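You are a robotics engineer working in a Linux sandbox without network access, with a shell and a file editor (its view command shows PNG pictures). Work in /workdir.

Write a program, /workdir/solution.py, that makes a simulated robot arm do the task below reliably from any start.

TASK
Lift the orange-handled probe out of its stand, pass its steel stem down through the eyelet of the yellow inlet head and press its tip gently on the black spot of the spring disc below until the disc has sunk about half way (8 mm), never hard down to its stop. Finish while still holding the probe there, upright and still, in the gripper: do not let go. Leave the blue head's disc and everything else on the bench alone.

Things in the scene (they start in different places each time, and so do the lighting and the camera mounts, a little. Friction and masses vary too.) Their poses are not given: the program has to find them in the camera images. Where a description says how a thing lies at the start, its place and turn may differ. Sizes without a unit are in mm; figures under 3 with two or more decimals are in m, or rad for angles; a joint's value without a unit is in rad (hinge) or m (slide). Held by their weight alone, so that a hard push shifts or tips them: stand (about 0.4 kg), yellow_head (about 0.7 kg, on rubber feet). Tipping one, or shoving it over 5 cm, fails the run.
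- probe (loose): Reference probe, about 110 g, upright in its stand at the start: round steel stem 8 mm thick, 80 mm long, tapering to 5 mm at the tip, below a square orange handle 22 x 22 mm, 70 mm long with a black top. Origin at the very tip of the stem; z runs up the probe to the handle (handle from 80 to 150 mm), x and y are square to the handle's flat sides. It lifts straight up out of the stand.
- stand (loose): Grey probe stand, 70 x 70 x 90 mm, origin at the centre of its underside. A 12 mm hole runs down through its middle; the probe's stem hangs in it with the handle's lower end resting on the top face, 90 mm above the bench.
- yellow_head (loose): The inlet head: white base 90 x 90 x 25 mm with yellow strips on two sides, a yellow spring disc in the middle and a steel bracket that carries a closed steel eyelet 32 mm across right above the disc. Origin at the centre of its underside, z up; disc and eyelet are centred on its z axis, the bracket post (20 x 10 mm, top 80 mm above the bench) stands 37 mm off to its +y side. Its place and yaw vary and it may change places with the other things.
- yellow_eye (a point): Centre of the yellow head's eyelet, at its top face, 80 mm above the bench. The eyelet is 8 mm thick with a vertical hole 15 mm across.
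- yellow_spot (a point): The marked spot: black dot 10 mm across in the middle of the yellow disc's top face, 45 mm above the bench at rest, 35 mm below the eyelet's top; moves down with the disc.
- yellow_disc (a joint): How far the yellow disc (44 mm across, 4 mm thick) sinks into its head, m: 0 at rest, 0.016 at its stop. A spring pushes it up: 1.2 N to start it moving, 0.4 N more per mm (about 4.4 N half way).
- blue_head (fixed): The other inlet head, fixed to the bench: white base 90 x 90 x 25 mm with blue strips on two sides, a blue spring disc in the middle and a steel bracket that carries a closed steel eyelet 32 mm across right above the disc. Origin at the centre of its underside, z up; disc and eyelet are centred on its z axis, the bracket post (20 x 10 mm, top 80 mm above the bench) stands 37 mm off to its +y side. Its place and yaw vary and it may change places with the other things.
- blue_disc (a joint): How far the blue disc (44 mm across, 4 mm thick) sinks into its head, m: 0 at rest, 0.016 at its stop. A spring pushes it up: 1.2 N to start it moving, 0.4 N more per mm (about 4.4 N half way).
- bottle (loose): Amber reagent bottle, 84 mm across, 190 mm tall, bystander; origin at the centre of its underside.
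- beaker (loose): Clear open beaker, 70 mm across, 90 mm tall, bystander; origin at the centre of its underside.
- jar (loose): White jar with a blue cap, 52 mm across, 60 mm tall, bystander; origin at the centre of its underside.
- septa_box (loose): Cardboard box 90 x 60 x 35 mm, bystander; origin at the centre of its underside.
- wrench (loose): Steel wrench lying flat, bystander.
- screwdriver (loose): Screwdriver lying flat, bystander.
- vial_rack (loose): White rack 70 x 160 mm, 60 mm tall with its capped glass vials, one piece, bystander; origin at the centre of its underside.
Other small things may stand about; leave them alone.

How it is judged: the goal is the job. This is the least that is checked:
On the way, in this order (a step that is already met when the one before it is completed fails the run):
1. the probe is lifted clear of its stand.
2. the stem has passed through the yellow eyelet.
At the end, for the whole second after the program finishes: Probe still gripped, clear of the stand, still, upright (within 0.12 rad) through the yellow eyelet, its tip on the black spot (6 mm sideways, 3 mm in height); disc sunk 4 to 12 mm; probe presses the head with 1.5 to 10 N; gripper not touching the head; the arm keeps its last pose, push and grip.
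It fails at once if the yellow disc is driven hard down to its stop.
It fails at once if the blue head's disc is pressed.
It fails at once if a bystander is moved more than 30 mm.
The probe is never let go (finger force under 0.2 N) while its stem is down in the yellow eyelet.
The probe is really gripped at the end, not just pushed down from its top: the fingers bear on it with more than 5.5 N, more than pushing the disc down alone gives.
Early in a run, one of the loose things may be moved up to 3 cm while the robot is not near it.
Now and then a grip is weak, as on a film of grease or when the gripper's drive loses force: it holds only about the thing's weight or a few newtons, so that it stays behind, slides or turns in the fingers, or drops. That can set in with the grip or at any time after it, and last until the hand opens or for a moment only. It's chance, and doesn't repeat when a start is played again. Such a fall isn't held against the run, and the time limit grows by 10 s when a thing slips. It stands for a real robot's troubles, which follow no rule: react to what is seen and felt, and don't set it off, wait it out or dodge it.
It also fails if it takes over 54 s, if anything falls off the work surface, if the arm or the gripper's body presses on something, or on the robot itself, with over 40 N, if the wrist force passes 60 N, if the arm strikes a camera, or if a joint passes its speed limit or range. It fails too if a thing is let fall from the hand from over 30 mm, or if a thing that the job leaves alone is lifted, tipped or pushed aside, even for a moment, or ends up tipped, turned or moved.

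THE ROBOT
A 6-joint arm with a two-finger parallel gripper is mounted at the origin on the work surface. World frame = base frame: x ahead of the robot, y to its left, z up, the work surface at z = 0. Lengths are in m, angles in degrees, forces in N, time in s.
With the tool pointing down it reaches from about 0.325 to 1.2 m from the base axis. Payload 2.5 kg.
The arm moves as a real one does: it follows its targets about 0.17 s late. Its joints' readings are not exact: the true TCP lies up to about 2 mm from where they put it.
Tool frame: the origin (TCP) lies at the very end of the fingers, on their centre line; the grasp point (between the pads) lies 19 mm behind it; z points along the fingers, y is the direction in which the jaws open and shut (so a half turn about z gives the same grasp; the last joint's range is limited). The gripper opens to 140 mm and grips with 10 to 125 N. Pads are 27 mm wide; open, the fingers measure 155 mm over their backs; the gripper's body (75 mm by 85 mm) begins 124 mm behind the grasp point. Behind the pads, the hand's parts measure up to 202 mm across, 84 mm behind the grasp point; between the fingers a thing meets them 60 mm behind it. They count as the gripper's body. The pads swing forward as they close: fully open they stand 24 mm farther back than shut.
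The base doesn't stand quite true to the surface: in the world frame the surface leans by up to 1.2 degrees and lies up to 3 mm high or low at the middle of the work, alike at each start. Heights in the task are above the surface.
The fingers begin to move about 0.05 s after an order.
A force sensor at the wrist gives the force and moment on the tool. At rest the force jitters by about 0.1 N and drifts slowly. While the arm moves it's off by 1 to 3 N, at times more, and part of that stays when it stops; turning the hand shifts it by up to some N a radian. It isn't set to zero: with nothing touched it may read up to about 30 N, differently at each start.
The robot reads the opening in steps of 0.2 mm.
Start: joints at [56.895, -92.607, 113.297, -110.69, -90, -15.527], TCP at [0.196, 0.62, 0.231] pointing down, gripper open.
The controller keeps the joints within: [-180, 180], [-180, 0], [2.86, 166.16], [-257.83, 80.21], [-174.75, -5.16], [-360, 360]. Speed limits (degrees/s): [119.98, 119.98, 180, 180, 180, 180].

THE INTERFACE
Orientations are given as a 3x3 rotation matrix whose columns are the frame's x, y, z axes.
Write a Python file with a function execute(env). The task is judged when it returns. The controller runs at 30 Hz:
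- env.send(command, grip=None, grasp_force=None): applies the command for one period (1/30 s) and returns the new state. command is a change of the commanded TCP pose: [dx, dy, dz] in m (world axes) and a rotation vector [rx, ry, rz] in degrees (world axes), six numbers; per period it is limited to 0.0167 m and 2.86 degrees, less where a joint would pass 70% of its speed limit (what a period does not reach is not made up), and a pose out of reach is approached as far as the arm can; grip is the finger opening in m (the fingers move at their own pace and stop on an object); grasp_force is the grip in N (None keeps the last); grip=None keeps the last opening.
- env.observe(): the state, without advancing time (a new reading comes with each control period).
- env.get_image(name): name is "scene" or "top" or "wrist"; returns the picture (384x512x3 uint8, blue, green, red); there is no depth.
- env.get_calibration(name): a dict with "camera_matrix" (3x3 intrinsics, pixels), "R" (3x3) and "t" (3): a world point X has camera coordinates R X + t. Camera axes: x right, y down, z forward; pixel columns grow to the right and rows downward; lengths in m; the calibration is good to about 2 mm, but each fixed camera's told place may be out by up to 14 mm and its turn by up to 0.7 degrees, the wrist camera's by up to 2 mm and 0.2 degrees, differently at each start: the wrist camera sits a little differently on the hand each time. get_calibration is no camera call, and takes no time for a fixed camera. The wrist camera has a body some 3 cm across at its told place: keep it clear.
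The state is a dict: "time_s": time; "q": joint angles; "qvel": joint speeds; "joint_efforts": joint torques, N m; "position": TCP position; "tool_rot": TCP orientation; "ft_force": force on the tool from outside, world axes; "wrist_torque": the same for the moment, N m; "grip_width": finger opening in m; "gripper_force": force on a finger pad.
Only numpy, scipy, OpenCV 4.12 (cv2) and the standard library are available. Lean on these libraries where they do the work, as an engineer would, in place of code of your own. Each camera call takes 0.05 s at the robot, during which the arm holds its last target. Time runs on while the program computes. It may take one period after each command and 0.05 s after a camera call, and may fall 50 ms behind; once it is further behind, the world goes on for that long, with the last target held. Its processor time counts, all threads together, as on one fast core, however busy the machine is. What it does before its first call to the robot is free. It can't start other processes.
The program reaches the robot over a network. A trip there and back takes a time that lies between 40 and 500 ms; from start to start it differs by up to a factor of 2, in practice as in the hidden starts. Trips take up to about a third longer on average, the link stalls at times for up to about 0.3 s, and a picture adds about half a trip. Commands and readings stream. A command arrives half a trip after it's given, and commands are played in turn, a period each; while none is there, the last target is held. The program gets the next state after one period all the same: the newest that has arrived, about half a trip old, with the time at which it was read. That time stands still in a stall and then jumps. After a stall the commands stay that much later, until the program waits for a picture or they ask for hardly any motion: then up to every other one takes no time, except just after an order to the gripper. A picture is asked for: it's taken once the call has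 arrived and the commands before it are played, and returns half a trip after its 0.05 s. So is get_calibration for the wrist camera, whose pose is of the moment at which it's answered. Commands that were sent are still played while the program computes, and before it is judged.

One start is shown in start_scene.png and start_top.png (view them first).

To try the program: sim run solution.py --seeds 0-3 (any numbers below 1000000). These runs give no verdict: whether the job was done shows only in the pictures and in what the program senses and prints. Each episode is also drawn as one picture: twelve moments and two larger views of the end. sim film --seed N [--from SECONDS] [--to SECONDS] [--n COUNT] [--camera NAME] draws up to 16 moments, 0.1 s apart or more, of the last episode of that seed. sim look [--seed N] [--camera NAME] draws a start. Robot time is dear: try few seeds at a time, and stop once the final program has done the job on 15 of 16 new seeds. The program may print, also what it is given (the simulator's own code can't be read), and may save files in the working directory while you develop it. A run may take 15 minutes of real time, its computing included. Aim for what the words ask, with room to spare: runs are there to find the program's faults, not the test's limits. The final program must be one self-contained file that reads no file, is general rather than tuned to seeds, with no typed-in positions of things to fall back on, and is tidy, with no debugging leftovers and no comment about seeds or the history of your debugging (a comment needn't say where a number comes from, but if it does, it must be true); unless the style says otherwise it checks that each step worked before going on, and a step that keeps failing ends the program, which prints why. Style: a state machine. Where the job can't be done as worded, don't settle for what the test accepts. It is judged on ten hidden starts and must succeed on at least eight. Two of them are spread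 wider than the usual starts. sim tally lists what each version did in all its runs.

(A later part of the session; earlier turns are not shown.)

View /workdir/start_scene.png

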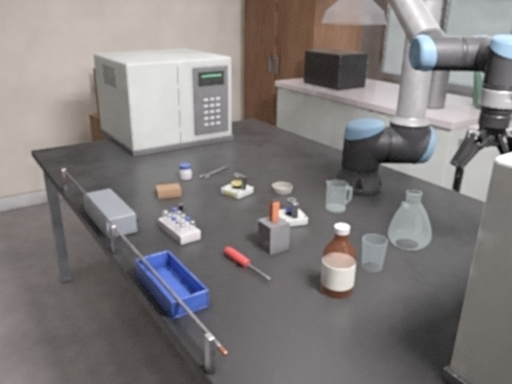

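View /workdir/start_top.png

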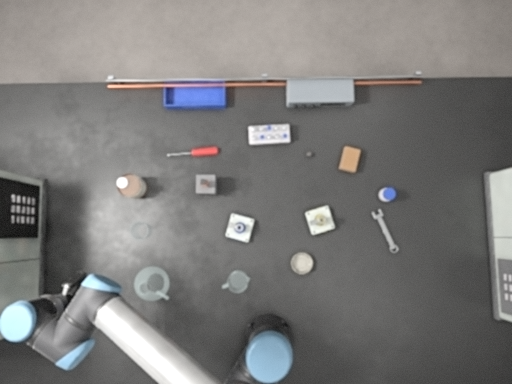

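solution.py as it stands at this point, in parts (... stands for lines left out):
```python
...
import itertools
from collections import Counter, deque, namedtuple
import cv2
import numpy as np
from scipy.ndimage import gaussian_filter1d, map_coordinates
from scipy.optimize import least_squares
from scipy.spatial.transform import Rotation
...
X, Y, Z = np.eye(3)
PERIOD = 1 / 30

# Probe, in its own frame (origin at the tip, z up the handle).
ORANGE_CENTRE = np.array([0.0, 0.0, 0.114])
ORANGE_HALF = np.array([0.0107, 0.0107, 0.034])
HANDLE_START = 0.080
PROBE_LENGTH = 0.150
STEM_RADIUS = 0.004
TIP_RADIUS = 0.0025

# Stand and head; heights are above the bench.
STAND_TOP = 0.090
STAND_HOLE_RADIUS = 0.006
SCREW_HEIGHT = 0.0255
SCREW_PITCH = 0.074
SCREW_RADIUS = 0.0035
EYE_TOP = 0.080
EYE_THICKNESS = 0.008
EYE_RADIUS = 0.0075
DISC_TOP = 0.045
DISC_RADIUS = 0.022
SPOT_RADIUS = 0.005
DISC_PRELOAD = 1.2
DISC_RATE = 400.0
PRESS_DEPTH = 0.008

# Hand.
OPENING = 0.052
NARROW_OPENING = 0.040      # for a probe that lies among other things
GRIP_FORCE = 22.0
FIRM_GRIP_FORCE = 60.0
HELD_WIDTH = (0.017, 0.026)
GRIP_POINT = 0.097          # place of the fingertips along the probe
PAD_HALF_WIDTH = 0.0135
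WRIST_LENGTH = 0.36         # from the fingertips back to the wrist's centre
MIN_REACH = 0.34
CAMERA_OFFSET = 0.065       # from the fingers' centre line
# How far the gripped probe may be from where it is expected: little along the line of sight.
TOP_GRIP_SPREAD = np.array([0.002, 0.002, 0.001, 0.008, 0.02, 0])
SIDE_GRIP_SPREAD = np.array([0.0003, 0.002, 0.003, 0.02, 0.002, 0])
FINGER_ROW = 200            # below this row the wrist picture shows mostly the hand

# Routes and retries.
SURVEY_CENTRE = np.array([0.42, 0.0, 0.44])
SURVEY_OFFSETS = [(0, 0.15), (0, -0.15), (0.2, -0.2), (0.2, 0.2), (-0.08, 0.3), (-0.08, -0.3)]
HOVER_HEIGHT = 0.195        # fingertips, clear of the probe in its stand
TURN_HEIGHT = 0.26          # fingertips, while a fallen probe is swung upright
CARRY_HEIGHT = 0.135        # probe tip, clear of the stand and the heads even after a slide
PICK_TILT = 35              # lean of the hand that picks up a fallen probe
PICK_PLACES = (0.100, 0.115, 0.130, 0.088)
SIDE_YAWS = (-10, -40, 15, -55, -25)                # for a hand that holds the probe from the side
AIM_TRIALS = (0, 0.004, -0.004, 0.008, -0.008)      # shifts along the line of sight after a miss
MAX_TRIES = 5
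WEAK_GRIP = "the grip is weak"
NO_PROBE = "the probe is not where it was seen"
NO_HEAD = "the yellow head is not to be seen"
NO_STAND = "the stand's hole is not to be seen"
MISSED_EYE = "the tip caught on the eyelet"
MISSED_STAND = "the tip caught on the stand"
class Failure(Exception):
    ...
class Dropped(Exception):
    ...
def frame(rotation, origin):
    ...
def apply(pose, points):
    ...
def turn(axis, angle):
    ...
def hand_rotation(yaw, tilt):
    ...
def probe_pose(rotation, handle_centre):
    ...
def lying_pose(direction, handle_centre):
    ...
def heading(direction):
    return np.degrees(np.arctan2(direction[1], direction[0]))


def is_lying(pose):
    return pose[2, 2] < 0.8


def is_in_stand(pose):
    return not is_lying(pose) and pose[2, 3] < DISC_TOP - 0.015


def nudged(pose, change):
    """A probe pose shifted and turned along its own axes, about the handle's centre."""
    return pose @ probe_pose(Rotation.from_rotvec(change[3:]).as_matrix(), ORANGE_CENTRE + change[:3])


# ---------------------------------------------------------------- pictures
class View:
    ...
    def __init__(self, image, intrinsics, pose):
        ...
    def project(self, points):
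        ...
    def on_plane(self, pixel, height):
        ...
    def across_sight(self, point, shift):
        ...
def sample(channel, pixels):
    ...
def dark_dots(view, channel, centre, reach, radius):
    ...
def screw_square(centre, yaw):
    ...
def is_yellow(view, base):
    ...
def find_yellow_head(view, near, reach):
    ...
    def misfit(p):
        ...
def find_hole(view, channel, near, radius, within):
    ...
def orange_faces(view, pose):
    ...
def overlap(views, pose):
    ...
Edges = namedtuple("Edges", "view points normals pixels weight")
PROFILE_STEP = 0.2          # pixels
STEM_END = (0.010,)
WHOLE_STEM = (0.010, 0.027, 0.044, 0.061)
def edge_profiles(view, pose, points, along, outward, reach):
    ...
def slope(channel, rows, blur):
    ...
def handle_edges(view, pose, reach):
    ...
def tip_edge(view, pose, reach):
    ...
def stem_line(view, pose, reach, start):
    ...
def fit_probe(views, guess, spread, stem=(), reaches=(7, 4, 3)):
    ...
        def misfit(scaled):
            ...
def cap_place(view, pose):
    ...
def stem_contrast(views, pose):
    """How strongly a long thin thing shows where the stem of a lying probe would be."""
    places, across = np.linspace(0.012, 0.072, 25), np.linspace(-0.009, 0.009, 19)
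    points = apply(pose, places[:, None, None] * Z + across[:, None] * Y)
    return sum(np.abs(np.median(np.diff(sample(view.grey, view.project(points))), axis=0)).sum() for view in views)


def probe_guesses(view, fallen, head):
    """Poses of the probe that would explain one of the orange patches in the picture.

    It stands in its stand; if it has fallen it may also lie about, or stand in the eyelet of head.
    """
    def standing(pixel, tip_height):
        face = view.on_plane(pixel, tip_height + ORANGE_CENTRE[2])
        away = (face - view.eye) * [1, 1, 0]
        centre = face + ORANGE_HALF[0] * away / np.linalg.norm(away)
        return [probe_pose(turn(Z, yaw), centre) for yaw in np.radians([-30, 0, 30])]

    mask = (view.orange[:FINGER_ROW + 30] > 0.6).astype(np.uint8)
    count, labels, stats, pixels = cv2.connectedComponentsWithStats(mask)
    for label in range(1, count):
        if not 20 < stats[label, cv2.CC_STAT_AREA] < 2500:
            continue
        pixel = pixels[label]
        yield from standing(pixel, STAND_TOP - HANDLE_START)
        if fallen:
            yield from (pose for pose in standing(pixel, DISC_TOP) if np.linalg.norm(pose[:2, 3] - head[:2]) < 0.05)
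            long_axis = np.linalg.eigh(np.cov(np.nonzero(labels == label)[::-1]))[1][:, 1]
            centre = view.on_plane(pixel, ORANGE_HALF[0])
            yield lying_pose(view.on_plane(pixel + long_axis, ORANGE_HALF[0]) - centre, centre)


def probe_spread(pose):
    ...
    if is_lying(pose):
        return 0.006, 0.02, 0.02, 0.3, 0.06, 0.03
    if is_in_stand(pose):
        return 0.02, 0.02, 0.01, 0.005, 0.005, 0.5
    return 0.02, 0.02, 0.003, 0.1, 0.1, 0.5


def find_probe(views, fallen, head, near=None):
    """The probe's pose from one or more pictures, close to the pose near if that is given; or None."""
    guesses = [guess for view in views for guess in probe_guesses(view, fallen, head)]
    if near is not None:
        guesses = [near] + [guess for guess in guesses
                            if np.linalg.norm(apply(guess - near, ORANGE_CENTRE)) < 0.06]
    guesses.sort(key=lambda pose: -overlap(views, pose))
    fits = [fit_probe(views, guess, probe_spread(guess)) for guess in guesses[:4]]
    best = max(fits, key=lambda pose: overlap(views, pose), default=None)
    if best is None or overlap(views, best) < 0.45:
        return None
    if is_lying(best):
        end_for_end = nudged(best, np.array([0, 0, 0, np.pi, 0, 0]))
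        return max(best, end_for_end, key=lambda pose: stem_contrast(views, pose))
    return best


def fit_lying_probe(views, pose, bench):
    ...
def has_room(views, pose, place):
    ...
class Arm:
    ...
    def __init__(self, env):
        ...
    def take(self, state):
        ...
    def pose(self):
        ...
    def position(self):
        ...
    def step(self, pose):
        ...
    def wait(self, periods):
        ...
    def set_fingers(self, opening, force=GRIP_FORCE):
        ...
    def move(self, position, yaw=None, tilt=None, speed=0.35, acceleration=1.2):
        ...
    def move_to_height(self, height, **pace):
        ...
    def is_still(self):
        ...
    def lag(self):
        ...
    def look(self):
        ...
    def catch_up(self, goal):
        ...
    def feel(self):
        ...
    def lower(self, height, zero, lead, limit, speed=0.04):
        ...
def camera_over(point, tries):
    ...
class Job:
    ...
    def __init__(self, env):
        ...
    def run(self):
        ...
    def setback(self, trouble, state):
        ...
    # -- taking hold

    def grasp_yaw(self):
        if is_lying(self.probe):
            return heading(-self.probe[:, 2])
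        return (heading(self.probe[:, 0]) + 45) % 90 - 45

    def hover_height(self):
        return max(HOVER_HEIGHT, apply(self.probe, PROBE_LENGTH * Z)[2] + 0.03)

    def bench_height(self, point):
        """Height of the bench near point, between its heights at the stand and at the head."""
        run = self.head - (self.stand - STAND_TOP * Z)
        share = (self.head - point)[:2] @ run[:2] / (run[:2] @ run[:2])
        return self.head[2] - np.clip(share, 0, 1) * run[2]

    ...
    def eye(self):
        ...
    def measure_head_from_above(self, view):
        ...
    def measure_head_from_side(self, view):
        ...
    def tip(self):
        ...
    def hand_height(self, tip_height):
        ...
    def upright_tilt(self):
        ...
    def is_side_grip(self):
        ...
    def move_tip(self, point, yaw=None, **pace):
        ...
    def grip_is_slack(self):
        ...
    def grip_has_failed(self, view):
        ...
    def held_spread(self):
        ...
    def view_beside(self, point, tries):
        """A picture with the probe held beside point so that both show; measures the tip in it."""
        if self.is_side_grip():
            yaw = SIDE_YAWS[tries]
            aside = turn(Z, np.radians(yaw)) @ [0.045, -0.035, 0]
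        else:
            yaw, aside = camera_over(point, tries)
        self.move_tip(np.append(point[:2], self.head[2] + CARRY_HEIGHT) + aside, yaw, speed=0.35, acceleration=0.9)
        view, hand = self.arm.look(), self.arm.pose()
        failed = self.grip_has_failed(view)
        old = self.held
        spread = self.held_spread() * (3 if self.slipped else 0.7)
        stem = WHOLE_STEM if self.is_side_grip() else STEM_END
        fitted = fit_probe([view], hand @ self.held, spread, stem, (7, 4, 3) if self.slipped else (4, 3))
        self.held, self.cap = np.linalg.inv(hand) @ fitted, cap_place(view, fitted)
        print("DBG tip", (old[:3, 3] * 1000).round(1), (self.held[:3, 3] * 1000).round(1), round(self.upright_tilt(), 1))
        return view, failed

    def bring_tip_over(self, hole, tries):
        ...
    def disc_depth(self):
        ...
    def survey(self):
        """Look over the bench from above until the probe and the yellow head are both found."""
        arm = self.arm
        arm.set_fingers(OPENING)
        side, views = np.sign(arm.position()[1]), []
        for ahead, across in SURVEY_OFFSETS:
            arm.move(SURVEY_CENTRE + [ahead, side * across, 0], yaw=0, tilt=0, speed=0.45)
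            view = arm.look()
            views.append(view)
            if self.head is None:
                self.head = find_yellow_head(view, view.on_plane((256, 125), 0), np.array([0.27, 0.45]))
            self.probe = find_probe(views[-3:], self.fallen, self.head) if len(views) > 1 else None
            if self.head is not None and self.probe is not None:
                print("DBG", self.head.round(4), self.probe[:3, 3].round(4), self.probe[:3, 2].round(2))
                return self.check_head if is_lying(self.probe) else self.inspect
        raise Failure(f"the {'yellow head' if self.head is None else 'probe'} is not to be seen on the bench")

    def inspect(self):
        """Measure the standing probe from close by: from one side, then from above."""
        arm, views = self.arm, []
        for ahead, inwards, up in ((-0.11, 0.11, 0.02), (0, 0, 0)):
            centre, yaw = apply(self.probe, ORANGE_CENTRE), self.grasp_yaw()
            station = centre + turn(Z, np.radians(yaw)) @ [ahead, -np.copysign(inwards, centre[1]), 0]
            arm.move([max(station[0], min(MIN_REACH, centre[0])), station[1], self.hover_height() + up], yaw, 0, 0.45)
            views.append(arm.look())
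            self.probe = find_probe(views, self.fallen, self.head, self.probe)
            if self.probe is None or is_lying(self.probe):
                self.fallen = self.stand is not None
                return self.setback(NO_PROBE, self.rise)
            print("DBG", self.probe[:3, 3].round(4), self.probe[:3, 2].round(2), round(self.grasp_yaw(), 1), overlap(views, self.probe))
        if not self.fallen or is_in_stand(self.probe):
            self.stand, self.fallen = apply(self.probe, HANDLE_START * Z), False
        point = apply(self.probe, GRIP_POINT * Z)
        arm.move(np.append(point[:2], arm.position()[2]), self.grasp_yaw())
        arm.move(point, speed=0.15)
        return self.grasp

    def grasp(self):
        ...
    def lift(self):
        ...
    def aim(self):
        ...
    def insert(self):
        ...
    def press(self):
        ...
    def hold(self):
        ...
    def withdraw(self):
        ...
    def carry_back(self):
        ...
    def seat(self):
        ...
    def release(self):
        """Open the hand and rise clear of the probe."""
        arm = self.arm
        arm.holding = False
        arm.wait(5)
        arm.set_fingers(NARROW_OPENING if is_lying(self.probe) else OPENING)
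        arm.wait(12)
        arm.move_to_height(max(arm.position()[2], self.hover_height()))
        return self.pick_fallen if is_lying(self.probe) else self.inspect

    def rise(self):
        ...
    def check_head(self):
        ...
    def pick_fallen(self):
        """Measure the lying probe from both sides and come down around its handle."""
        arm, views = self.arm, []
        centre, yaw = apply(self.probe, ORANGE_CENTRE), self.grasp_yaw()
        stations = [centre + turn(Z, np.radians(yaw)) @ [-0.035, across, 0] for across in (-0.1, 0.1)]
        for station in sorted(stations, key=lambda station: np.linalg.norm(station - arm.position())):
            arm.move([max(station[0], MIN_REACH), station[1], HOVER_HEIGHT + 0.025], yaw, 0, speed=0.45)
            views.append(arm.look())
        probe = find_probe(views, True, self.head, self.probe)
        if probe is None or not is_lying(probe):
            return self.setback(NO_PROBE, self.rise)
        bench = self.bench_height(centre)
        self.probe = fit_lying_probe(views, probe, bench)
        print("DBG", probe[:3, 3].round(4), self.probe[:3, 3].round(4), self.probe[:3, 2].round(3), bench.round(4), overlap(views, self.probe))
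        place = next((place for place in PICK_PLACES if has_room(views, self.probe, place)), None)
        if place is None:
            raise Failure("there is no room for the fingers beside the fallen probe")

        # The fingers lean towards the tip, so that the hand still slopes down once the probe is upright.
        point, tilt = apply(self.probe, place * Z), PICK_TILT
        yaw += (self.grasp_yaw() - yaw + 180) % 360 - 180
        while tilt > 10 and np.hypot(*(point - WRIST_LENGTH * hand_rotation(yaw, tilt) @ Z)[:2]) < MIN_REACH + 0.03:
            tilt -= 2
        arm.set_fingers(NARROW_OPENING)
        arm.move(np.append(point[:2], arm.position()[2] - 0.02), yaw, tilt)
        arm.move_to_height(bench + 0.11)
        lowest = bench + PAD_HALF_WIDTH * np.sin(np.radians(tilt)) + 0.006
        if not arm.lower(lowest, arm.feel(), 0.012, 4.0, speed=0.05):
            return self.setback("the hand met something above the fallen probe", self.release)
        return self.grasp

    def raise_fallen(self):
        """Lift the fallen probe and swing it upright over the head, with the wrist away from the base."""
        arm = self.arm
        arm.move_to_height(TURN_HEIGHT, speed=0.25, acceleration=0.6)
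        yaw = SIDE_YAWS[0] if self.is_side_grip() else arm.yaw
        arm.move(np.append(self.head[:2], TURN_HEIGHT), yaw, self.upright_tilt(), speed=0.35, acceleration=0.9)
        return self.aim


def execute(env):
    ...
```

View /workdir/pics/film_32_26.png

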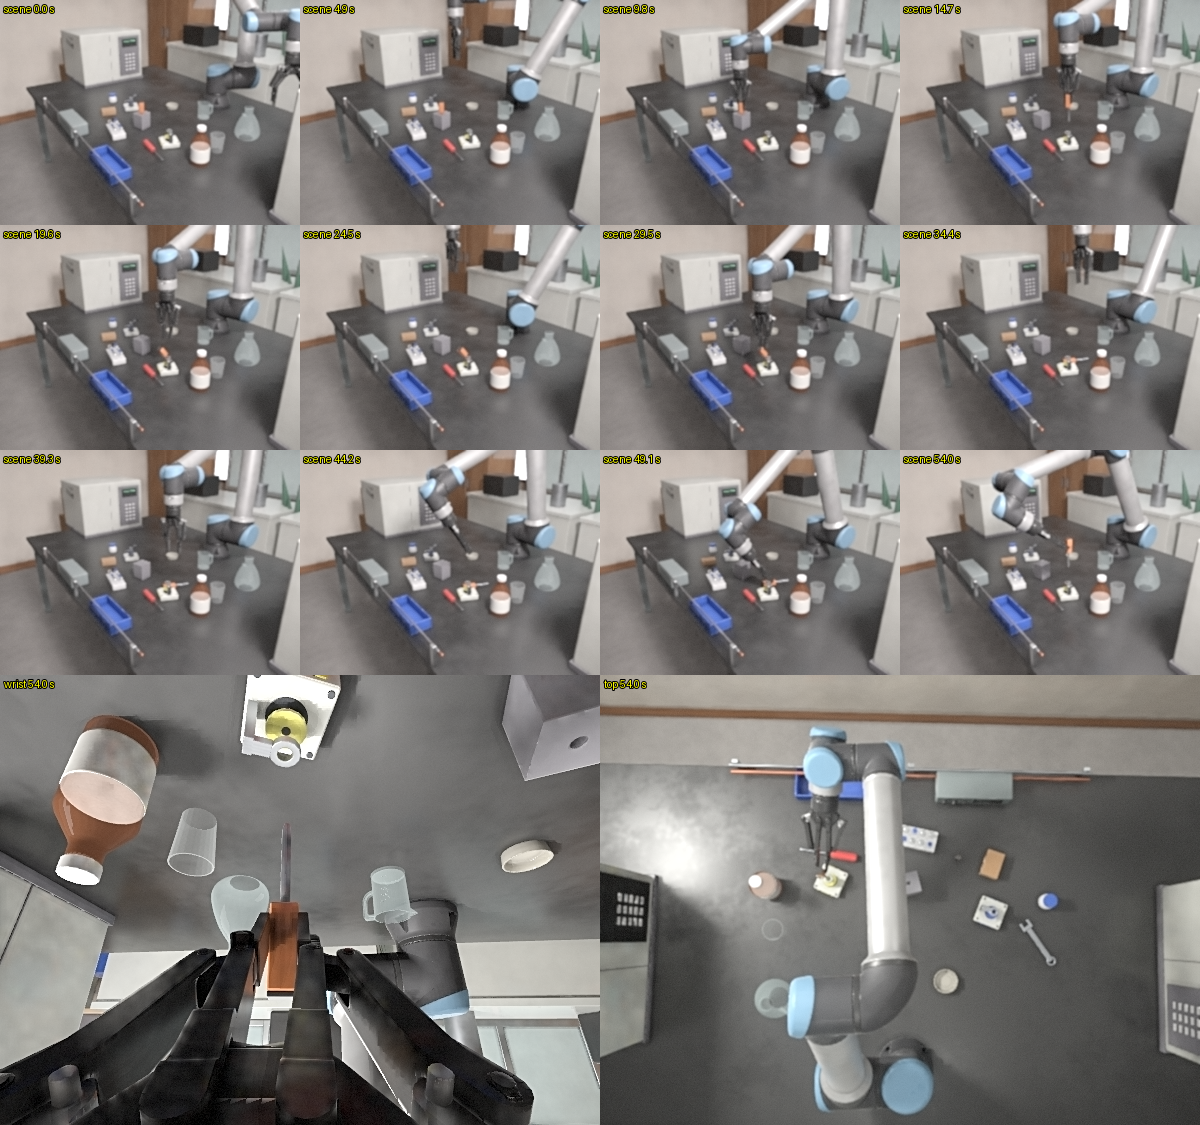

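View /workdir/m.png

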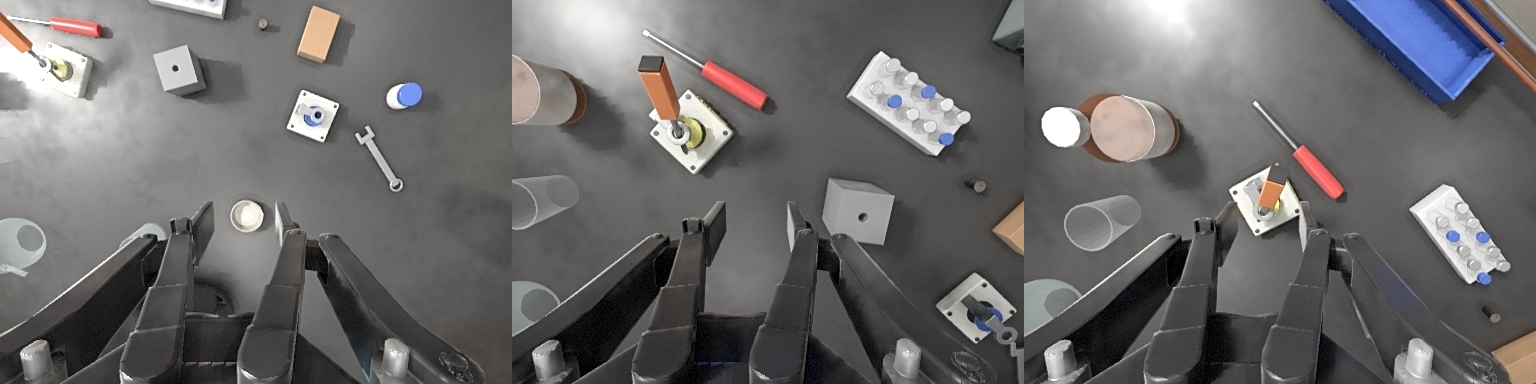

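```bash
cd /workdir; python3 - <<'E'
s=open('solution.py').read()
def rep(a,b,n=1):
    global s
    assert s.count(a)==n,(a,s.count(a))
    s=s.replace(a,b)
def between(a,b,new):
    global s
    i=s.index(a); j=s.index(b,i); s=s[:i]+new+s[j:]
between("def probe_guesses(","def find_probe(",'''def probe_guesses(view, fallen):
    """Poses of the probe that would explain an orange patch: in its stand or, if it has fallen, lying."""
    mask = (view.orange[:FINGER_ROW + 30] > 0.6).astype(np.uint8)
    count, labels, stats, pixels = cv2.connectedComponentsWithStats(mask)
    for label in range(1, count):
        if not 20 < stats[label, cv2.CC_STAT_AREA] < 2500:
            continue
        face = view.on_plane(pixels[label], STAND_TOP - HANDLE_START + ORANGE_CENTRE[2])
        away = (face - view.eye) * [1, 1, 0]
        for yaw in np.radians([-30, 0, 30]):
            yield probe_pose(turn(Z, yaw), face + ORANGE_HALF[0] * away / np.linalg.norm(away))
        if fallen:
            long_axis = np.linalg.eigh(np.cov(np.nonzero(labels == label)[::-1]))[1][:, 1]
            centre = view.on_plane(pixels[label], ORANGE_HALF[0])
            yield lying_pose(view.on_plane(pixels[label] + long_axis, ORANGE_HALF[0]) - centre, centre)


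''')
between("def is_in_stand(","def nudged(","")
rep("find_probe(views, fallen, head, near=None)","find_probe(views, fallen, near=None)")
rep("probe_guesses(view, fallen, head)","probe_guesses(view, fallen)")
rep("fit_probe(views, guess, probe_spread(guess))","fit_probe(views, guess, LYING_SPREAD if is_lying(guess) else STANDING_SPREAD)")
rep("self.fallen, self.head)","self.fallen)"); rep("self.fallen, self.head, self.probe","self.fallen, self.probe"); rep("True, self.head, self.probe","True, self.probe")
rep("""# How far the gripped probe may be from where it is expected: little along the line of sight.
TOP_GRIP_SPREAD = np.array([0.002, 0.002, 0.001, 0.008, 0.02, 0])
SIDE_GRIP_SPREAD = np.array([0.0003, 0.002, 0.003, 0.02, 0.002, 0])
""","")
rep("# Routes and retries.","""# How far a guess of the probe's pose may be out, along and about its three axes. One picture
# says little about the line of sight, so in the hand that direction is held tight.
STANDING_SPREAD = np.array([0.02, 0.02, 0.01, 0.005, 0.005, 0.5])
LYING_SPREAD = np.array([0.006, 0.02, 0.02, 0.3, 0.06, 0.03])
TOP_GRIP_SPREAD = np.array([0.002, 0.002, 0.001, 0.008, 0.02, 0])
SIDE_GRIP_SPREAD = np.array([0.0003, 0.002, 0.003, 0.02, 0.002, 0])

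# Routes and retries.""")
rep("FIRM_GRIP_FORCE = 60.0","FIRM_GRIP_FORCE = 90.0")
rep("""        if not self.fallen or is_in_stand(self.probe):
            self.stand, self.fallen = apply(self.probe, HANDLE_START * Z), False
""","""        self.stand, self.fallen = apply(self.probe, HANDLE_START * Z), False
""")
rep("""                return self.check_head if is_lying(self.probe) else self.inspect
""","""                if is_lying(self.probe):
                    return self.check_head
                if self.fallen and np.linalg.norm(self.probe[:2, 3] - self.stand[:2]) > 0.05:
                    raise Failure("the dropped probe leans on something, where it cannot be gripped safely")
                return self.inspect
""")
between("    def hover_height(self):","    def bench_height","")
s=s.replace("self.hover_height()","HOVER_HEIGHT")
rep("PROBE_LENGTH = 0.150\n","")
rep("""        yaw = SIDE_YAWS[0] if self.is_side_grip() else arm.yaw
        arm.move(np.append(self.head[:2], TURN_HEIGHT), yaw, self.upright_tilt(), speed=0.35, acceleration=0.9)""","""        arm.move(np.append(self.head[:2], TURN_HEIGHT), SIDE_YAWS[0], self.upright_tilt(), acceleration=0.9)""")
rep("yaw, speed=0.35, acceleration=0.9)","yaw, acceleration=0.9)")
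open('dbg_version.py','w').write(s)
s=''.join(l for l in s.splitlines(True) if 'DBG' not in l and l.strip()!='old = self.held')
open('solution.py','w').write(s)
E
cat -n solution.py; awk 'length>120' solution.py
```

```text
     1	"""Take the probe from its stand and press the yellow head's spring disc half way down with it.
     2	
     3	All things are found with the wrist camera; the depth of the press is set by the wrist force.
     4	Lengths are in m, forces in N; the hand's yaw and tilt are in degrees, other angles in rad.
     5	"""
     6	import itertools
     7	from collections import Counter, deque, namedtuple
     8	
     9	import cv2
    10	import numpy as np
    11	from scipy.ndimage import gaussian_filter1d, map_coordinates
    12	from scipy.optimize import least_squares
    13	from scipy.spatial.transform import Rotation
    14	
    15	cv2.setNumThreads(1)
    16	
    17	X, Y, Z = np.eye(3)
    18	PERIOD = 1 / 30
    19	
    20	# Probe, in its own frame (origin at the tip, z up the handle).
    21	ORANGE_CENTRE = np.array([0.0, 0.0, 0.114])
    22	ORANGE_HALF = np.array([0.0107, 0.0107, 0.034])
    23	HANDLE_START = 0.080
    24	STEM_RADIUS = 0.004
    25	TIP_RADIUS = 0.0025
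    26	
    27	# Stand and head; heights are above the bench.
    28	STAND_TOP = 0.090
    29	STAND_HOLE_RADIUS = 0.006
    30	SCREW_HEIGHT = 0.0255
    31	SCREW_PITCH = 0.074
    32	SCREW_RADIUS = 0.0035
    33	EYE_TOP = 0.080
    34	EYE_THICKNESS = 0.008
    35	EYE_RADIUS = 0.0075
    36	DISC_TOP = 0.045
    37	DISC_RADIUS = 0.022
    38	SPOT_RADIUS = 0.005
    39	DISC_PRELOAD = 1.2
    40	DISC_RATE = 400.0
    41	PRESS_DEPTH = 0.008
    42	
    43	# Hand.
    44	OPENING = 0.052
    45	NARROW_OPENING = 0.040      # for a probe that lies among other things
    46	GRIP_FORCE = 22.0
    47	FIRM_GRIP_FORCE = 90.0
    48	HELD_WIDTH = (0.017, 0.026)
    49	GRIP_POINT = 0.097          # place of the fingertips along the probe
    50	PAD_HALF_WIDTH = 0.0135
    51	WRIST_LENGTH = 0.36         # from the fingertips back to the wrist's centre
    52	MIN_REACH = 0.34
    53	CAMERA_OFFSET = 0.065       # from the fingers' centre line
    54	FINGER_ROW = 200            # below this row the wrist picture shows mostly the hand
    55	
    56	# How far a guess of the probe's pose may be out, along and about its three axes. One picture
    57	# says little about the line of sight, so in the hand that direction is held tight.
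    58	STANDING_SPREAD = np.array([0.02, 0.02, 0.01, 0.005, 0.005, 0.5])
    59	LYING_SPREAD = np.array([0.006, 0.02, 0.02, 0.3, 0.06, 0.03])
    60	TOP_GRIP_SPREAD = np.array([0.002, 0.002, 0.001, 0.008, 0.02, 0])
    61	SIDE_GRIP_SPREAD = np.array([0.0003, 0.002, 0.003, 0.02, 0.002, 0])
    62	
    63	# Routes and retries.
    64	SURVEY_CENTRE = np.array([0.42, 0.0, 0.44])
    65	SURVEY_OFFSETS = [(0, 0.15), (0, -0.15), (0.2, -0.2), (0.2, 0.2), (-0.08, 0.3), (-0.08, -0.3)]
    66	HOVER_HEIGHT = 0.195        # fingertips, clear of the probe in its stand
    67	TURN_HEIGHT = 0.26          # fingertips, while a fallen probe is swung upright
    68	CARRY_HEIGHT = 0.135        # probe tip, clear of the stand and the heads even after a slide
    69	PICK_TILT = 35              # lean of the hand that picks up a fallen probe
    70	PICK_PLACES = (0.100, 0.115, 0.130, 0.088)
    71	SIDE_YAWS = (-10, -40, 15, -55, -25)                # for a hand that holds the probe from the side
    72	AIM_TRIALS = (0, 0.004, -0.004, 0.008, -0.008)      # shifts along the line of sight after a miss
    73	MAX_TRIES = 5
    74	
    75	WEAK_GRIP = "the grip is weak"
    76	NO_PROBE = "the probe is not where it was seen"
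    77	NO_HEAD = "the yellow head is not to be seen"
    78	NO_STAND = "the stand's hole is not to be seen"
    79	MISSED_EYE = "the tip caught on the eyelet"
    80	MISSED_STAND = "the tip caught on the stand"
    81	
    82	
    83	class Failure(Exception):
    84	    """The job cannot go on."""
    85	
    86	
    87	class Dropped(Exception):
    88	    """The probe has left the fingers."""
    89	
    90	
    91	# ---------------------------------------------------------------- geometry
    92	
    93	def frame(rotation, origin):
    94	    pose = np.eye(4)
    95	    pose[:3, :3], pose[:3, 3] = rotation, origin
    96	    return pose
    97	
    98	
    99	def apply(pose, points):
   100	    return np.asarray(points) @ pose[:3, :3].T + pose[:3, 3]
   101	
   102	
   103	def turn(axis, angle):
   104	    return Rotation.from_rotvec(axis * angle).as_matrix()
   105	
   106	
   107	def hand_rotation(yaw, tilt):
   108	    """Hand pointing down with the camera towards yaw; tilt swings the fingers that way."""
   109	    return turn(Z, np.radians(yaw)) @ turn(Y, -np.radians(tilt)) @ np.diag([1.0, -1.0, -1.0])
   110	
   111	
   112	def probe_pose(rotation, handle_centre):
   113	    return frame(rotation, handle_centre - rotation @ ORANGE_CENTRE)
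   114	
   115	
   116	def lying_pose(direction, handle_centre):
   117	    axis = direction * [1, 1, 0] / np.hypot(direction[0], direction[1])
   118	    return probe_pose(np.column_stack([Z, np.cross(axis, Z), axis]), handle_centre)
   119	
   120	
   121	def heading(direction):
   122	    return np.degrees(np.arctan2(direction[1], direction[0]))
   123	
   124	
   125	def is_lying(pose):
   126	    return pose[2, 2] < 0.8
   127	
   128	
   129	def nudged(pose, change):
   130	    """A probe pose shifted and turned along its own axes, about the handle's centre."""
   131	    return pose @ probe_pose(Rotation.from_rotvec(change[3:]).as_matrix(), ORANGE_CENTRE + change[:3])
   132	
   133	
   134	# ---------------------------------------------------------------- pictures
   135	
   136	class View:
   137	    """A white-balanced picture and the pose of the camera that took it."""
   138	
   139	    def __init__(self, image, intrinsics, pose):
   140	        grey = np.median(image[:FINGER_ROW:4, ::4].reshape(-1, 3), axis=0) + 1.0
   141	        self.image = image.astype(np.float32) * (grey.mean() / grey).astype(np.float32)
   142	        blue, green, red = cv2.split(self.image)
   143	        self.grey = (blue + green + red) / 3
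   144	        self.warmth = red - blue
   145	        hue = (green - blue) / np.maximum(self.warmth, 1)
   146	        self.orange = np.clip(self.warmth / 45, 0, 1) * ((hue > 0.1) & (hue < 0.72))
   147	        self.intrinsics = intrinsics
   148	        self.eye = pose[:3, 3]
   149	        self.matrix = intrinsics @ np.linalg.inv(pose)[:3]
   150	
   151	    def project(self, points):
   152	        pixels = np.asarray(points) @ self.matrix[:, :3].T + self.matrix[:, 3]
   153	        return pixels[..., :2] / pixels[..., 2:]
   154	
   155	    def on_plane(self, pixel, height):
   156	        ray = np.linalg.solve(self.matrix[:, :3], [pixel[0], pixel[1], 1.0])
   157	        return self.eye + ray * (height - self.eye[2]) / ray[2]
   158	
   159	    def across_sight(self, point, shift):
   160	        """The part of a shift of point that this picture can show."""
   161	        ray = (point - self.eye) / np.linalg.norm(point - self.eye)
   162	        return shift - ray * (ray @ shift)
   163	
   164	
   165	def sample(channel, pixels):
   166	    return map_coordinates(channel, [pixels[..., 1], pixels[..., 0]], order=1, mode="nearest")
   167	
   168	
   169	def dark_dots(view, channel, centre, reach, radius):
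   170	    """Dark dots of the given radius on the level plane through centre, the clearest first."""
   171	    step = radius / 3.5
   172	    corner = np.append(centre[:2] - reach, centre[2])
   173	    size = tuple(int(n) for n in 2 * np.ones(2) * reach / step)
   174	    to_picture = np.column_stack([view.matrix[:, :2] * step, view.matrix @ np.append(corner, 1)])
   175	    plan = cv2.warpPerspective(channel, to_picture, size, flags=cv2.INTER_LINEAR | cv2.WARP_INVERSE_MAP)
   176	    dy, dx = np.mgrid[-6:7, -6:7]
   177	    distance = np.hypot(dx, dy)
   178	    surround = cv2.erode(plan, (np.abs(distance - 5.4) < 0.5).astype(np.uint8))
   179	    contrast = surround - cv2.GaussianBlur(plan, (0, 0), 1.5)
   180	    peaks = (contrast == cv2.dilate(contrast, np.ones((9, 9)))) & (contrast > 0.15 * surround + 5)
   181	    dots = []
   182	    for row, column in sorted(np.argwhere(peaks), key=lambda peak: -contrast[tuple(peak)]):
   183	        spot = np.array([column, row], float)
   184	        dark = surround[row, column] - contrast[row, column]
   185	        for _ in range(3):
   186	            patch = cv2.getRectSubPix(plan, (13, 13), tuple(spot))
   187	            weight = np.clip(surround[row, column] - patch, 0, surround[row, column] - dark) * (distance < 5.2)
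   188	            spot += np.array([(weight * dx).sum(), (weight * dy).sum()]) / max(weight.sum(), 1)
   189	        dots.append(corner + np.append(spot * step, 0))
   190	    return np.array(dots).reshape(-1, 3)
   191	
   192	
   193	# ---------------------------------------------------------------- finding the head
   194	
   195	def screw_square(centre, yaw):
   196	    angles = yaw + np.pi / 4 + np.arange(4) * np.pi / 2
   197	    return centre + SCREW_PITCH / np.sqrt(2) * np.column_stack([np.cos(angles), np.sin(angles), np.zeros(4)])
   198	
   199	
   200	def is_yellow(view, base):
   201	    """Whether the disc of the head standing at base is yellow rather than blue."""
   202	    grid = np.mgrid[-1:1:15j, -1:1:15j].reshape(2, -1).T * DISC_RADIUS
   203	    pixels = view.project(base + np.column_stack([grid, np.full(len(grid), DISC_TOP)]))
   204	    warmth = sample(view.warmth, pixels)
   205	    return np.mean(warmth > 30) > 0.04 + np.mean(warmth < -30)
   206	
   207	
   208	def find_yellow_head(view, near, reach):
   209	    """Centre of the yellow head's underside, from the square of screws on its base; or None."""
   210	    dots = dark_dots(view, view.grey, near + SCREW_HEIGHT * Z, reach, SCREW_RADIUS)[:80]
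   211	    squares = []
   212	    for a, b in itertools.permutations(dots, 2):
   213	        side = b - a
   214	        if abs(np.hypot(side[0], side[1]) - SCREW_PITCH) > 0.004:
   215	            continue
   216	        centre, yaw = (a + b + np.cross(Z, side)) / 2, np.arctan2(side[1], side[0])
   217	        gaps = np.linalg.norm(screw_square(centre, yaw)[:, None] - dots, axis=2)
   218	        seen = gaps.min(axis=1) < 0.004
   219	        if seen.sum() >= 3 and is_yellow(view, centre - SCREW_HEIGHT * Z):
   220	            squares.append((seen.sum() - gaps.min(axis=1)[seen].sum(), centre, yaw, seen, gaps.argmin(axis=1)))
   221	    if not squares:
   222	        return None
   223	    _, centre, yaw, seen, nearest = max(squares, key=lambda square: square[0])
   224	    pixels = view.project(dots[nearest[seen]])
   225	
   226	    def misfit(p):
   227	        error = (view.project(screw_square(p[:3], p[3])[seen]) - pixels) / 0.2
   228	        return np.append(error, (p[2] - centre[2]) / 0.005)
   229	
   230	    return least_squares(misfit, np.append(centre, yaw), x_scale=0.01).x[:3] - SCREW_HEIGHT * Z
   231	
   232	
   233	def find_hole(view, channel, near, radius, within):
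   234	    """Centre of the dark hole that lies within the given distance of near; or None."""
   235	    dots = dark_dots(view, channel, near, within + 3 * radius, radius)
   236	    return next((dot for dot in dots if np.linalg.norm(dot - near) < within), None)
   237	
   238	
   239	# ---------------------------------------------------------------- finding the probe
   240	
   241	def orange_faces(view, pose):
   242	    """Normals, in the probe's frame, of the handle's orange faces that the camera sees."""
   243	    eye = apply(np.linalg.inv(pose), view.eye) - ORANGE_CENTRE
   244	    return [normal for normal in (X, -X, Y, -Y, -Z) if normal @ eye > np.abs(normal) @ ORANGE_HALF]
   245	
   246	
   247	def overlap(views, pose):
   248	    """How well the orange in the pictures matches the handle at pose, from 0 to 1."""
   249	    common = total = 0.0
   250	    for view in views:
   251	        centre = view.project(apply(pose, ORANGE_CENTRE))
   252	        if not (0 < centre[0] < 512 and 0 < centre[1] < FINGER_ROW + 20):
   253	            continue
   254	        drawn = np.zeros(view.orange.shape, np.uint8)
   255	        for normal in orange_faces(view, pose):
   256	            u, v = np.roll(normal, 1), np.roll(normal, 2)
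   257	            corners = ORANGE_CENTRE + ORANGE_HALF * (normal + np.array([u + v, u - v, -u - v, v - u]))
   258	            cv2.fillConvexPoly(drawn, np.int32(view.project(apply(pose, corners)) * 16), 1, shift=4)
   259	        left, top, width, height = cv2.boundingRect(drawn)
   260	        window = np.s_[max(top - 8, 0):top + height + 8, max(left - 8, 0):left + width + 8]
   261	        common += np.minimum(drawn[window], view.orange[window]).sum()
   262	        total += np.maximum(drawn[window], view.orange[window]).sum()
   263	    return common / (total + 30)
   264	
   265	
   266	Edges = namedtuple("Edges", "view points normals pixels weight")
   267	PROFILE_STEP = 0.2          # pixels
   268	STEM_END = (0.010,)
   269	WHOLE_STEM = (0.010, 0.027, 0.044, 0.061)
   270	
   271	
   272	def edge_profiles(view, pose, points, along, outward, reach):
   273	    """Picture normals of edges of the probe, and rows of pixels that cross them outwards."""
   274	    pixels = view.project(apply(pose, points))
   275	    tangents = view.project(apply(pose, points + 1e-3 * along)) - pixels
   276	    normals = tangents[:, ::-1] * [1, -1] / np.linalg.norm(tangents, axis=1, keepdims=True)
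   277	    normals *= np.sign(np.sum(normals * (view.project(apply(pose, points + 1e-3 * outward)) - pixels), axis=1))[:, None]
   278	    offsets = np.arange(-reach, reach + PROFILE_STEP / 2, PROFILE_STEP)
   279	    return normals, pixels[:, None] + offsets[:, None] * normals[:, None]
   280	
   281	
   282	def slope(channel, rows, blur):
   283	    return gaussian_filter1d(sample(channel, rows), blur / PROFILE_STEP, order=1, axis=1, mode="nearest") / PROFILE_STEP
   284	
   285	
   286	def handle_edges(view, pose, reach):
   287	    """Where the outline of the orange faces lies in the picture, within reach pixels of pose."""
   288	    faces = orange_faces(view, pose)
   289	    points, along, outward = [], [], []
   290	    for face, beyond in itertools.product(faces, (X, -X, Y, -Y, Z, -Z)):
   291	        if face @ beyond == 0 and not any(beyond @ other == 1 for other in faces):
   292	            direction = np.cross(face, beyond)
   293	            for place in np.linspace(-0.7, 0.7, 7):
   294	                points.append(ORANGE_CENTRE + ORANGE_HALF * (face + beyond + place * direction))
   295	                along.append(direction)
   296	                outward.append(beyond)
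   297	    points, along, outward = (np.array(a).reshape(-1, 3) for a in (points, along, outward))
   298	    normals, rows = edge_profiles(view, pose, points, along, outward, reach)
   299	    # Colour tells which edge it is; brightness, which is sharper, tells just where.
   300	    fall = np.maximum(-slope(view.warmth, rows, 1.0), 0)
   301	    sharpness = np.hypot(slope(view.grey, rows, 0.5), slope(view.warmth, rows, 0.5))
< truncated lines 302-645 >
...cture with the probe held beside point so that both show; measures the tip in it."""
   646	        if self.is_side_grip():
   647	            yaw = SIDE_YAWS[tries]
   648	            aside = turn(Z, np.radians(yaw)) @ [0.045, -0.035, 0]
   649	        else:
   650	            yaw, aside = camera_over(point, tries)
   651	        self.move_tip(np.append(point[:2], self.head[2] + CARRY_HEIGHT) + aside, yaw, acceleration=0.9)
   652	        view, hand = self.arm.look(), self.arm.pose()
   653	        failed = self.grip_has_failed(view)
   654	        spread = self.held_spread() * (3 if self.slipped else 0.7)
   655	        stem = WHOLE_STEM if self.is_side_grip() else STEM_END
   656	        fitted = fit_probe([view], hand @ self.held, spread, stem, (7, 4, 3) if self.slipped else (4, 3))
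   657	        self.held, self.cap = np.linalg.inv(hand) @ fitted, cap_place(view, fitted)
   658	        return view, failed
   659	
   660	    def bring_tip_over(self, hole, tries):
   661	        target = hole + AIM_TRIALS[tries] * turn(Z, np.radians(self.arm.yaw)) @ X
   662	        self.move_tip(np.append(target[:2], self.tip()[2]), acceleration=0.8)
   663	        self.move_tip(target + 0.013 * Z, acceleration=0.6)
   664	
   665	    def disc_depth(self):
   666	        """How far the disc is sunk, by its spring's force; None if it is not touched."""
   667	        force = self.arm.feel() - self.zero
   668	        return max(force[2] - DISC_PRELOAD, 0) / DISC_RATE if force[2] > 0.6 * DISC_PRELOAD else None
   669	
   670	    # -- states: the job itself
   671	
   672	    def survey(self):
   673	        """Look over the bench from above until the probe and the yellow head are both found."""
   674	        arm = self.arm
   675	        arm.set_fingers(OPENING)
   676	        side, views = np.sign(arm.position()[1]), []
   677	        for ahead, across in SURVEY_OFFSETS:
   678	            arm.move(SURVEY_CENTRE + [ahead, side * across, 0], yaw=0, tilt=0, speed=0.45)
   679	            view = arm.look()
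   680	            views.append(view)
   681	            if self.head is None:
   682	                self.head = find_yellow_head(view, view.on_plane((256, 125), 0), np.array([0.27, 0.45]))
   683	            self.probe = find_probe(views[-3:], self.fallen) if len(views) > 1 else None
   684	            if self.head is not None and self.probe is not None:
   685	                if is_lying(self.probe):
   686	                    return self.check_head
   687	                if self.fallen and np.linalg.norm(self.probe[:2, 3] - self.stand[:2]) > 0.05:
   688	                    raise Failure("the dropped probe leans on something, where it cannot be gripped safely")
   689	                return self.inspect
   690	        raise Failure(f"the {'yellow head' if self.head is None else 'probe'} is not to be seen on the bench")
   691	
   692	    def inspect(self):
   693	        """Measure the standing probe from close by: from one side, then from above."""
   694	        arm, views = self.arm, []
   695	        for ahead, inwards, up in ((-0.11, 0.11, 0.02), (0, 0, 0)):
   696	            centre, yaw = apply(self.probe, ORANGE_CENTRE), self.grasp_yaw()
   697	            station = centre + turn(Z, np.radians(yaw)) @ [ahead, -np.copysign(inwards, centre[1]), 0]
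   698	            arm.move([max(station[0], min(MIN_REACH, centre[0])), station[1], HOVER_HEIGHT + up], yaw, 0, 0.45)
   699	            views.append(arm.look())
   700	            self.probe = find_probe(views, self.fallen, self.probe)
   701	            if self.probe is None or is_lying(self.probe):
   702	                self.fallen = self.stand is not None
   703	                return self.setback(NO_PROBE, self.rise)
   704	        self.stand, self.fallen = apply(self.probe, HANDLE_START * Z), False
   705	        point = apply(self.probe, GRIP_POINT * Z)
   706	        arm.move(np.append(point[:2], arm.position()[2]), self.grasp_yaw())
   707	        arm.move(point, speed=0.15)
   708	        return self.grasp
   709	
   710	    def grasp(self):
   711	        """Close the fingers and note how the probe sits between them."""
   712	        arm = self.arm
   713	        arm.wait(4)
   714	        arm.set_fingers(0.0)
   715	        arm.wait(12)
   716	        view, hand = arm.look(), arm.pose()
   717	        if not HELD_WIDTH[0] < arm.state["grip_width"] < HELD_WIDTH[1] or self.grip_is_slack():
   718	            return self.setback("the fingers did not take hold of the handle", self.release)
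   719	        seen = np.linalg.inv(hand) @ self.probe
   720	        axis = seen[:3, 2] * [1, 0, 1] / np.hypot(seen[0, 2], seen[2, 2])
   721	        square_to_pads = np.column_stack([np.cross(-Y, axis), -Y, axis])
   722	        self.held = probe_pose(square_to_pads, apply(seen, ORANGE_CENTRE) * [1, 0, 1])
   723	        fitted = fit_probe([view], hand @ self.held, self.held_spread(), WHOLE_STEM if self.is_side_grip() else ())
   724	        self.held, self.cap, self.slipped = np.linalg.inv(hand) @ fitted, cap_place(view, fitted), False
   725	        arm.holding = True
   726	        return self.raise_fallen if self.fallen else self.lift
   727	
   728	    def lift(self):
   729	        """Draw the probe straight up out of the stand and see that it came along."""
   730	        bench = self.stand[2] - STAND_TOP
   731	        self.arm.move_to_height(self.hand_height(bench + CARRY_HEIGHT), speed=0.15, acceleration=0.6)
   732	        if self.grip_has_failed(self.arm.look()):
   733	            return self.setback(WEAK_GRIP, self.seat)
   734	        return self.aim
   735	
   736	    def aim(self):
   737	        """Measure the eyelet and the tip in one picture, then bring the tip over the eyelet."""
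   738	        view, failed = self.view_beside(self.head, self.troubles[NO_HEAD])
   739	        if failed:
   740	            return self.setback(WEAK_GRIP, self.carry_back)
   741	        measure = self.measure_head_from_side if self.is_side_grip() else self.measure_head_from_above
   742	        if not measure(view):
   743	            return self.setback(NO_HEAD, self.aim)
   744	        self.bring_tip_over(self.eye(), self.troubles[MISSED_EYE])
   745	        if self.grip_has_failed(self.arm.look()):
   746	            return self.setback(WEAK_GRIP, self.withdraw)
   747	        return self.insert
   748	
   749	    def insert(self):
   750	        """Feel the tip through the eyelet and on to just above the disc."""
   751	        arm = self.arm
   752	        self.zero = arm.feel()
   753	        top = self.eye()[2]
   754	        if not (arm.lower(self.hand_height(top + 0.006), self.zero, 0.008, 3.0)
   755	                and arm.lower(self.hand_height(top - 0.006), self.zero, 0.0025, 3.0)):
   756	            arm.move_to_height(self.hand_height(self.head[2] + CARRY_HEIGHT), acceleration=0.4)
   757	            return self.setback(MISSED_EYE, self.aim)
   758	        arm.lower(self.hand_height(self.head[2] + DISC_TOP + 0.007), self.zero, 0.009, 2.0)
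   759	        for _ in range(3):
   760	            force = arm.feel() - self.zero
   761	            sideways = np.hypot(force[0], force[1])
   762	            if sideways < 1.0:
   763	                break
   764	            arm.move(arm.position() + 0.001 * force * [1, 1, 0] / sideways)
   765	        if abs(force[2]) < 0.8:
   766	            self.zero = self.zero + force
   767	        return self.press
   768	
   769	    def press(self):
   770	        """Step down until the spring's force says that the disc is half way; grip harder if the probe gives."""
   771	        arm = self.arm
   772	        depth, lost = self.disc_depth(), 0.0
   773	        for _ in range(8):
   774	            if depth is not None and abs(depth - PRESS_DEPTH) < 0.0008:
   775	                return self.hold
   776	            step = PRESS_DEPTH - (depth or 0)
   777	            if self.tip()[2] - step < self.head[2] + DISC_TOP - PRESS_DEPTH - 0.016:
   778	                break
   779	            arm.move(arm.position() - step * Z, speed=0.025)
   780	            before, depth = depth, self.disc_depth()
   781	            if before is not None:
   782	                lost += step - ((depth or 0) - before)
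   783	            if lost > 0.002:
   784	                if arm.force == FIRM_GRIP_FORCE:
   785	                    break
   786	                print("         the probe gives way in the fingers: gripping harder")
   787	                arm.set_fingers(0.0, FIRM_GRIP_FORCE)
   788	                arm.wait(8)
   789	                depth, lost = self.disc_depth(), 0.0
   790	        return self.setback("the disc does not follow the hand", self.withdraw)
   791	
   792	    def hold(self):
   793	        """Check that grip and push last, and finish."""
   794	        self.arm.wait(12)
   795	        depth = self.disc_depth()
   796	        if self.grip_is_slack():
   797	            return self.setback(WEAK_GRIP, self.withdraw)
   798	        if depth is None or abs(depth - PRESS_DEPTH) > 0.0015:
   799	            return self.setback("the push did not last", self.press)
   800	        print(f"Done: holding the disc {depth * 1000:.1f} mm down.")
   801	        return None
   802	
   803	    # -- states: putting a slip or a drop right
   804	
   805	    def withdraw(self):
   806	        """Take the probe up out of the eyelet, gripping hard."""
   807	        self.arm.set_fingers(0.0, FIRM_GRIP_FORCE)
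   808	        self.arm.wait(6)
   809	        self.arm.move_to_height(self.hand_height(self.head[2] + CARRY_HEIGHT), speed=0.1, acceleration=0.3)
   810	        self.grip_has_failed(self.arm.look())
   811	        return self.carry_back
   812	
   813	    def carry_back(self):
   814	        """Bring the tip over the stand's hole."""
   815	        self.arm.set_fingers(0.0, FIRM_GRIP_FORCE)
   816	        self.arm.move_to_height(self.hand_height(self.head[2] + CARRY_HEIGHT), acceleration=0.4)
   817	        view, _ = self.view_beside(self.stand, self.troubles[NO_STAND])
   818	        hole = find_hole(view, view.grey, self.stand, STAND_HOLE_RADIUS, 0.04)
   819	        if hole is None:
   820	            return self.setback(NO_STAND, self.carry_back)
   821	        self.stand = hole
   822	        self.bring_tip_over(hole, self.troubles[MISSED_STAND])
   823	        return self.seat
   824	
   825	    def seat(self):
   826	        """Lower the probe into the stand, so that it can be gripped afresh."""
   827	        arm, top = self.arm, self.stand[2]
   828	        arm.move_to_height(min(arm.position()[2], self.hand_height(top + 0.010)))
   829	        arm.set_fingers(0.0)
   830	        zero = arm.feel()
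   831	        if not arm.lower(self.hand_height(top - 0.007), zero, 0.004, 4.0):
   832	            return self.setback(MISSED_STAND, self.carry_back)
   833	        if arm.lower(self.hand_height(top - HANDLE_START + 0.010), zero, 0.015, 5.0, speed=0.07):
   834	            arm.lower(self.hand_height(top - HANDLE_START), zero, 0.004, 3.0)
   835	        self.probe = frame(turn(Z, np.radians(arm.yaw)), self.stand - HANDLE_START * Z)
   836	        self.fallen = False
   837	        return self.release
   838	
   839	    def release(self):
   840	        """Open the hand and rise clear of the probe."""
   841	        arm = self.arm
   842	        arm.holding = False
   843	        arm.wait(5)
   844	        arm.set_fingers(NARROW_OPENING if is_lying(self.probe) else OPENING)
   845	        arm.wait(12)
   846	        arm.move_to_height(max(arm.position()[2], HOVER_HEIGHT))
   847	        return self.pick_fallen if is_lying(self.probe) else self.inspect
   848	
   849	    def rise(self):
   850	        """Get clear of everything before looking for the probe again."""
   851	        self.arm.move_to_height(max(self.arm.position()[2], TURN_HEIGHT))
   852	        return self.survey
   853	
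   854	    def check_head(self):
   855	        """Measure the head from above while the hand is free: a side grip gives no such view."""
   856	        yaw, aside = camera_over(self.head, self.troubles[NO_HEAD])
   857	        self.arm.move(np.append(self.head[:2], HOVER_HEIGHT + 0.02) + aside, yaw, speed=0.45)
   858	        if not self.measure_head_from_above(self.arm.look()):
   859	            return self.setback(NO_HEAD, self.check_head)
   860	        return self.pick_fallen
   861	
   862	    def pick_fallen(self):
   863	        """Measure the lying probe from both sides and come down around its handle."""
   864	        arm, views = self.arm, []
   865	        centre, yaw = apply(self.probe, ORANGE_CENTRE), self.grasp_yaw()
   866	        stations = [centre + turn(Z, np.radians(yaw)) @ [-0.035, across, 0] for across in (-0.1, 0.1)]
   867	        for station in sorted(stations, key=lambda station: np.linalg.norm(station - arm.position())):
   868	            arm.move([max(station[0], MIN_REACH), station[1], HOVER_HEIGHT + 0.025], yaw, 0, speed=0.45)
   869	            views.append(arm.look())
   870	        probe = find_probe(views, True, self.probe)
   871	        if probe is None or not is_lying(probe):
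   872	            return self.setback(NO_PROBE, self.rise)
   873	        bench = self.bench_height(centre)
   874	        self.probe = fit_lying_probe(views, probe, bench)
   875	        place = next((place for place in PICK_PLACES if has_room(views, self.probe, place)), None)
   876	        if place is None:
   877	            raise Failure("there is no room for the fingers beside the fallen probe")
   878	
   879	        # The fingers lean towards the tip, so that the hand still slopes down once the probe is upright.
   880	        point, tilt = apply(self.probe, place * Z), PICK_TILT
   881	        yaw += (self.grasp_yaw() - yaw + 180) % 360 - 180
   882	        while tilt > 10 and np.hypot(*(point - WRIST_LENGTH * hand_rotation(yaw, tilt) @ Z)[:2]) < MIN_REACH + 0.03:
   883	            tilt -= 2
   884	        arm.set_fingers(NARROW_OPENING)
   885	        arm.move(np.append(point[:2], arm.position()[2] - 0.02), yaw, tilt)
   886	        arm.move_to_height(bench + 0.11)
   887	        lowest = bench + PAD_HALF_WIDTH * np.sin(np.radians(tilt)) + 0.006
   888	        if not arm.lower(lowest, arm.feel(), 0.012, 4.0, speed=0.05):
   889	            return self.setback("the hand met something above the fallen probe", self.release)
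   890	        return self.grasp
   891	
   892	    def raise_fallen(self):
   893	        """Lift the fallen probe and swing it upright over the head, with the wrist away from the base."""
   894	        arm = self.arm
   895	        arm.move_to_height(TURN_HEIGHT, speed=0.25, acceleration=0.6)
   896	        arm.move(np.append(self.head[:2], TURN_HEIGHT), SIDE_YAWS[0], self.upright_tilt(), acceleration=0.9)
   897	        return self.aim
   898	
   899	
   900	def execute(env):
   901	    try:
   902	        Job(env).run()
   903	    except Failure as failure:
   904	        print(f"Stopped: {failure}.")
```

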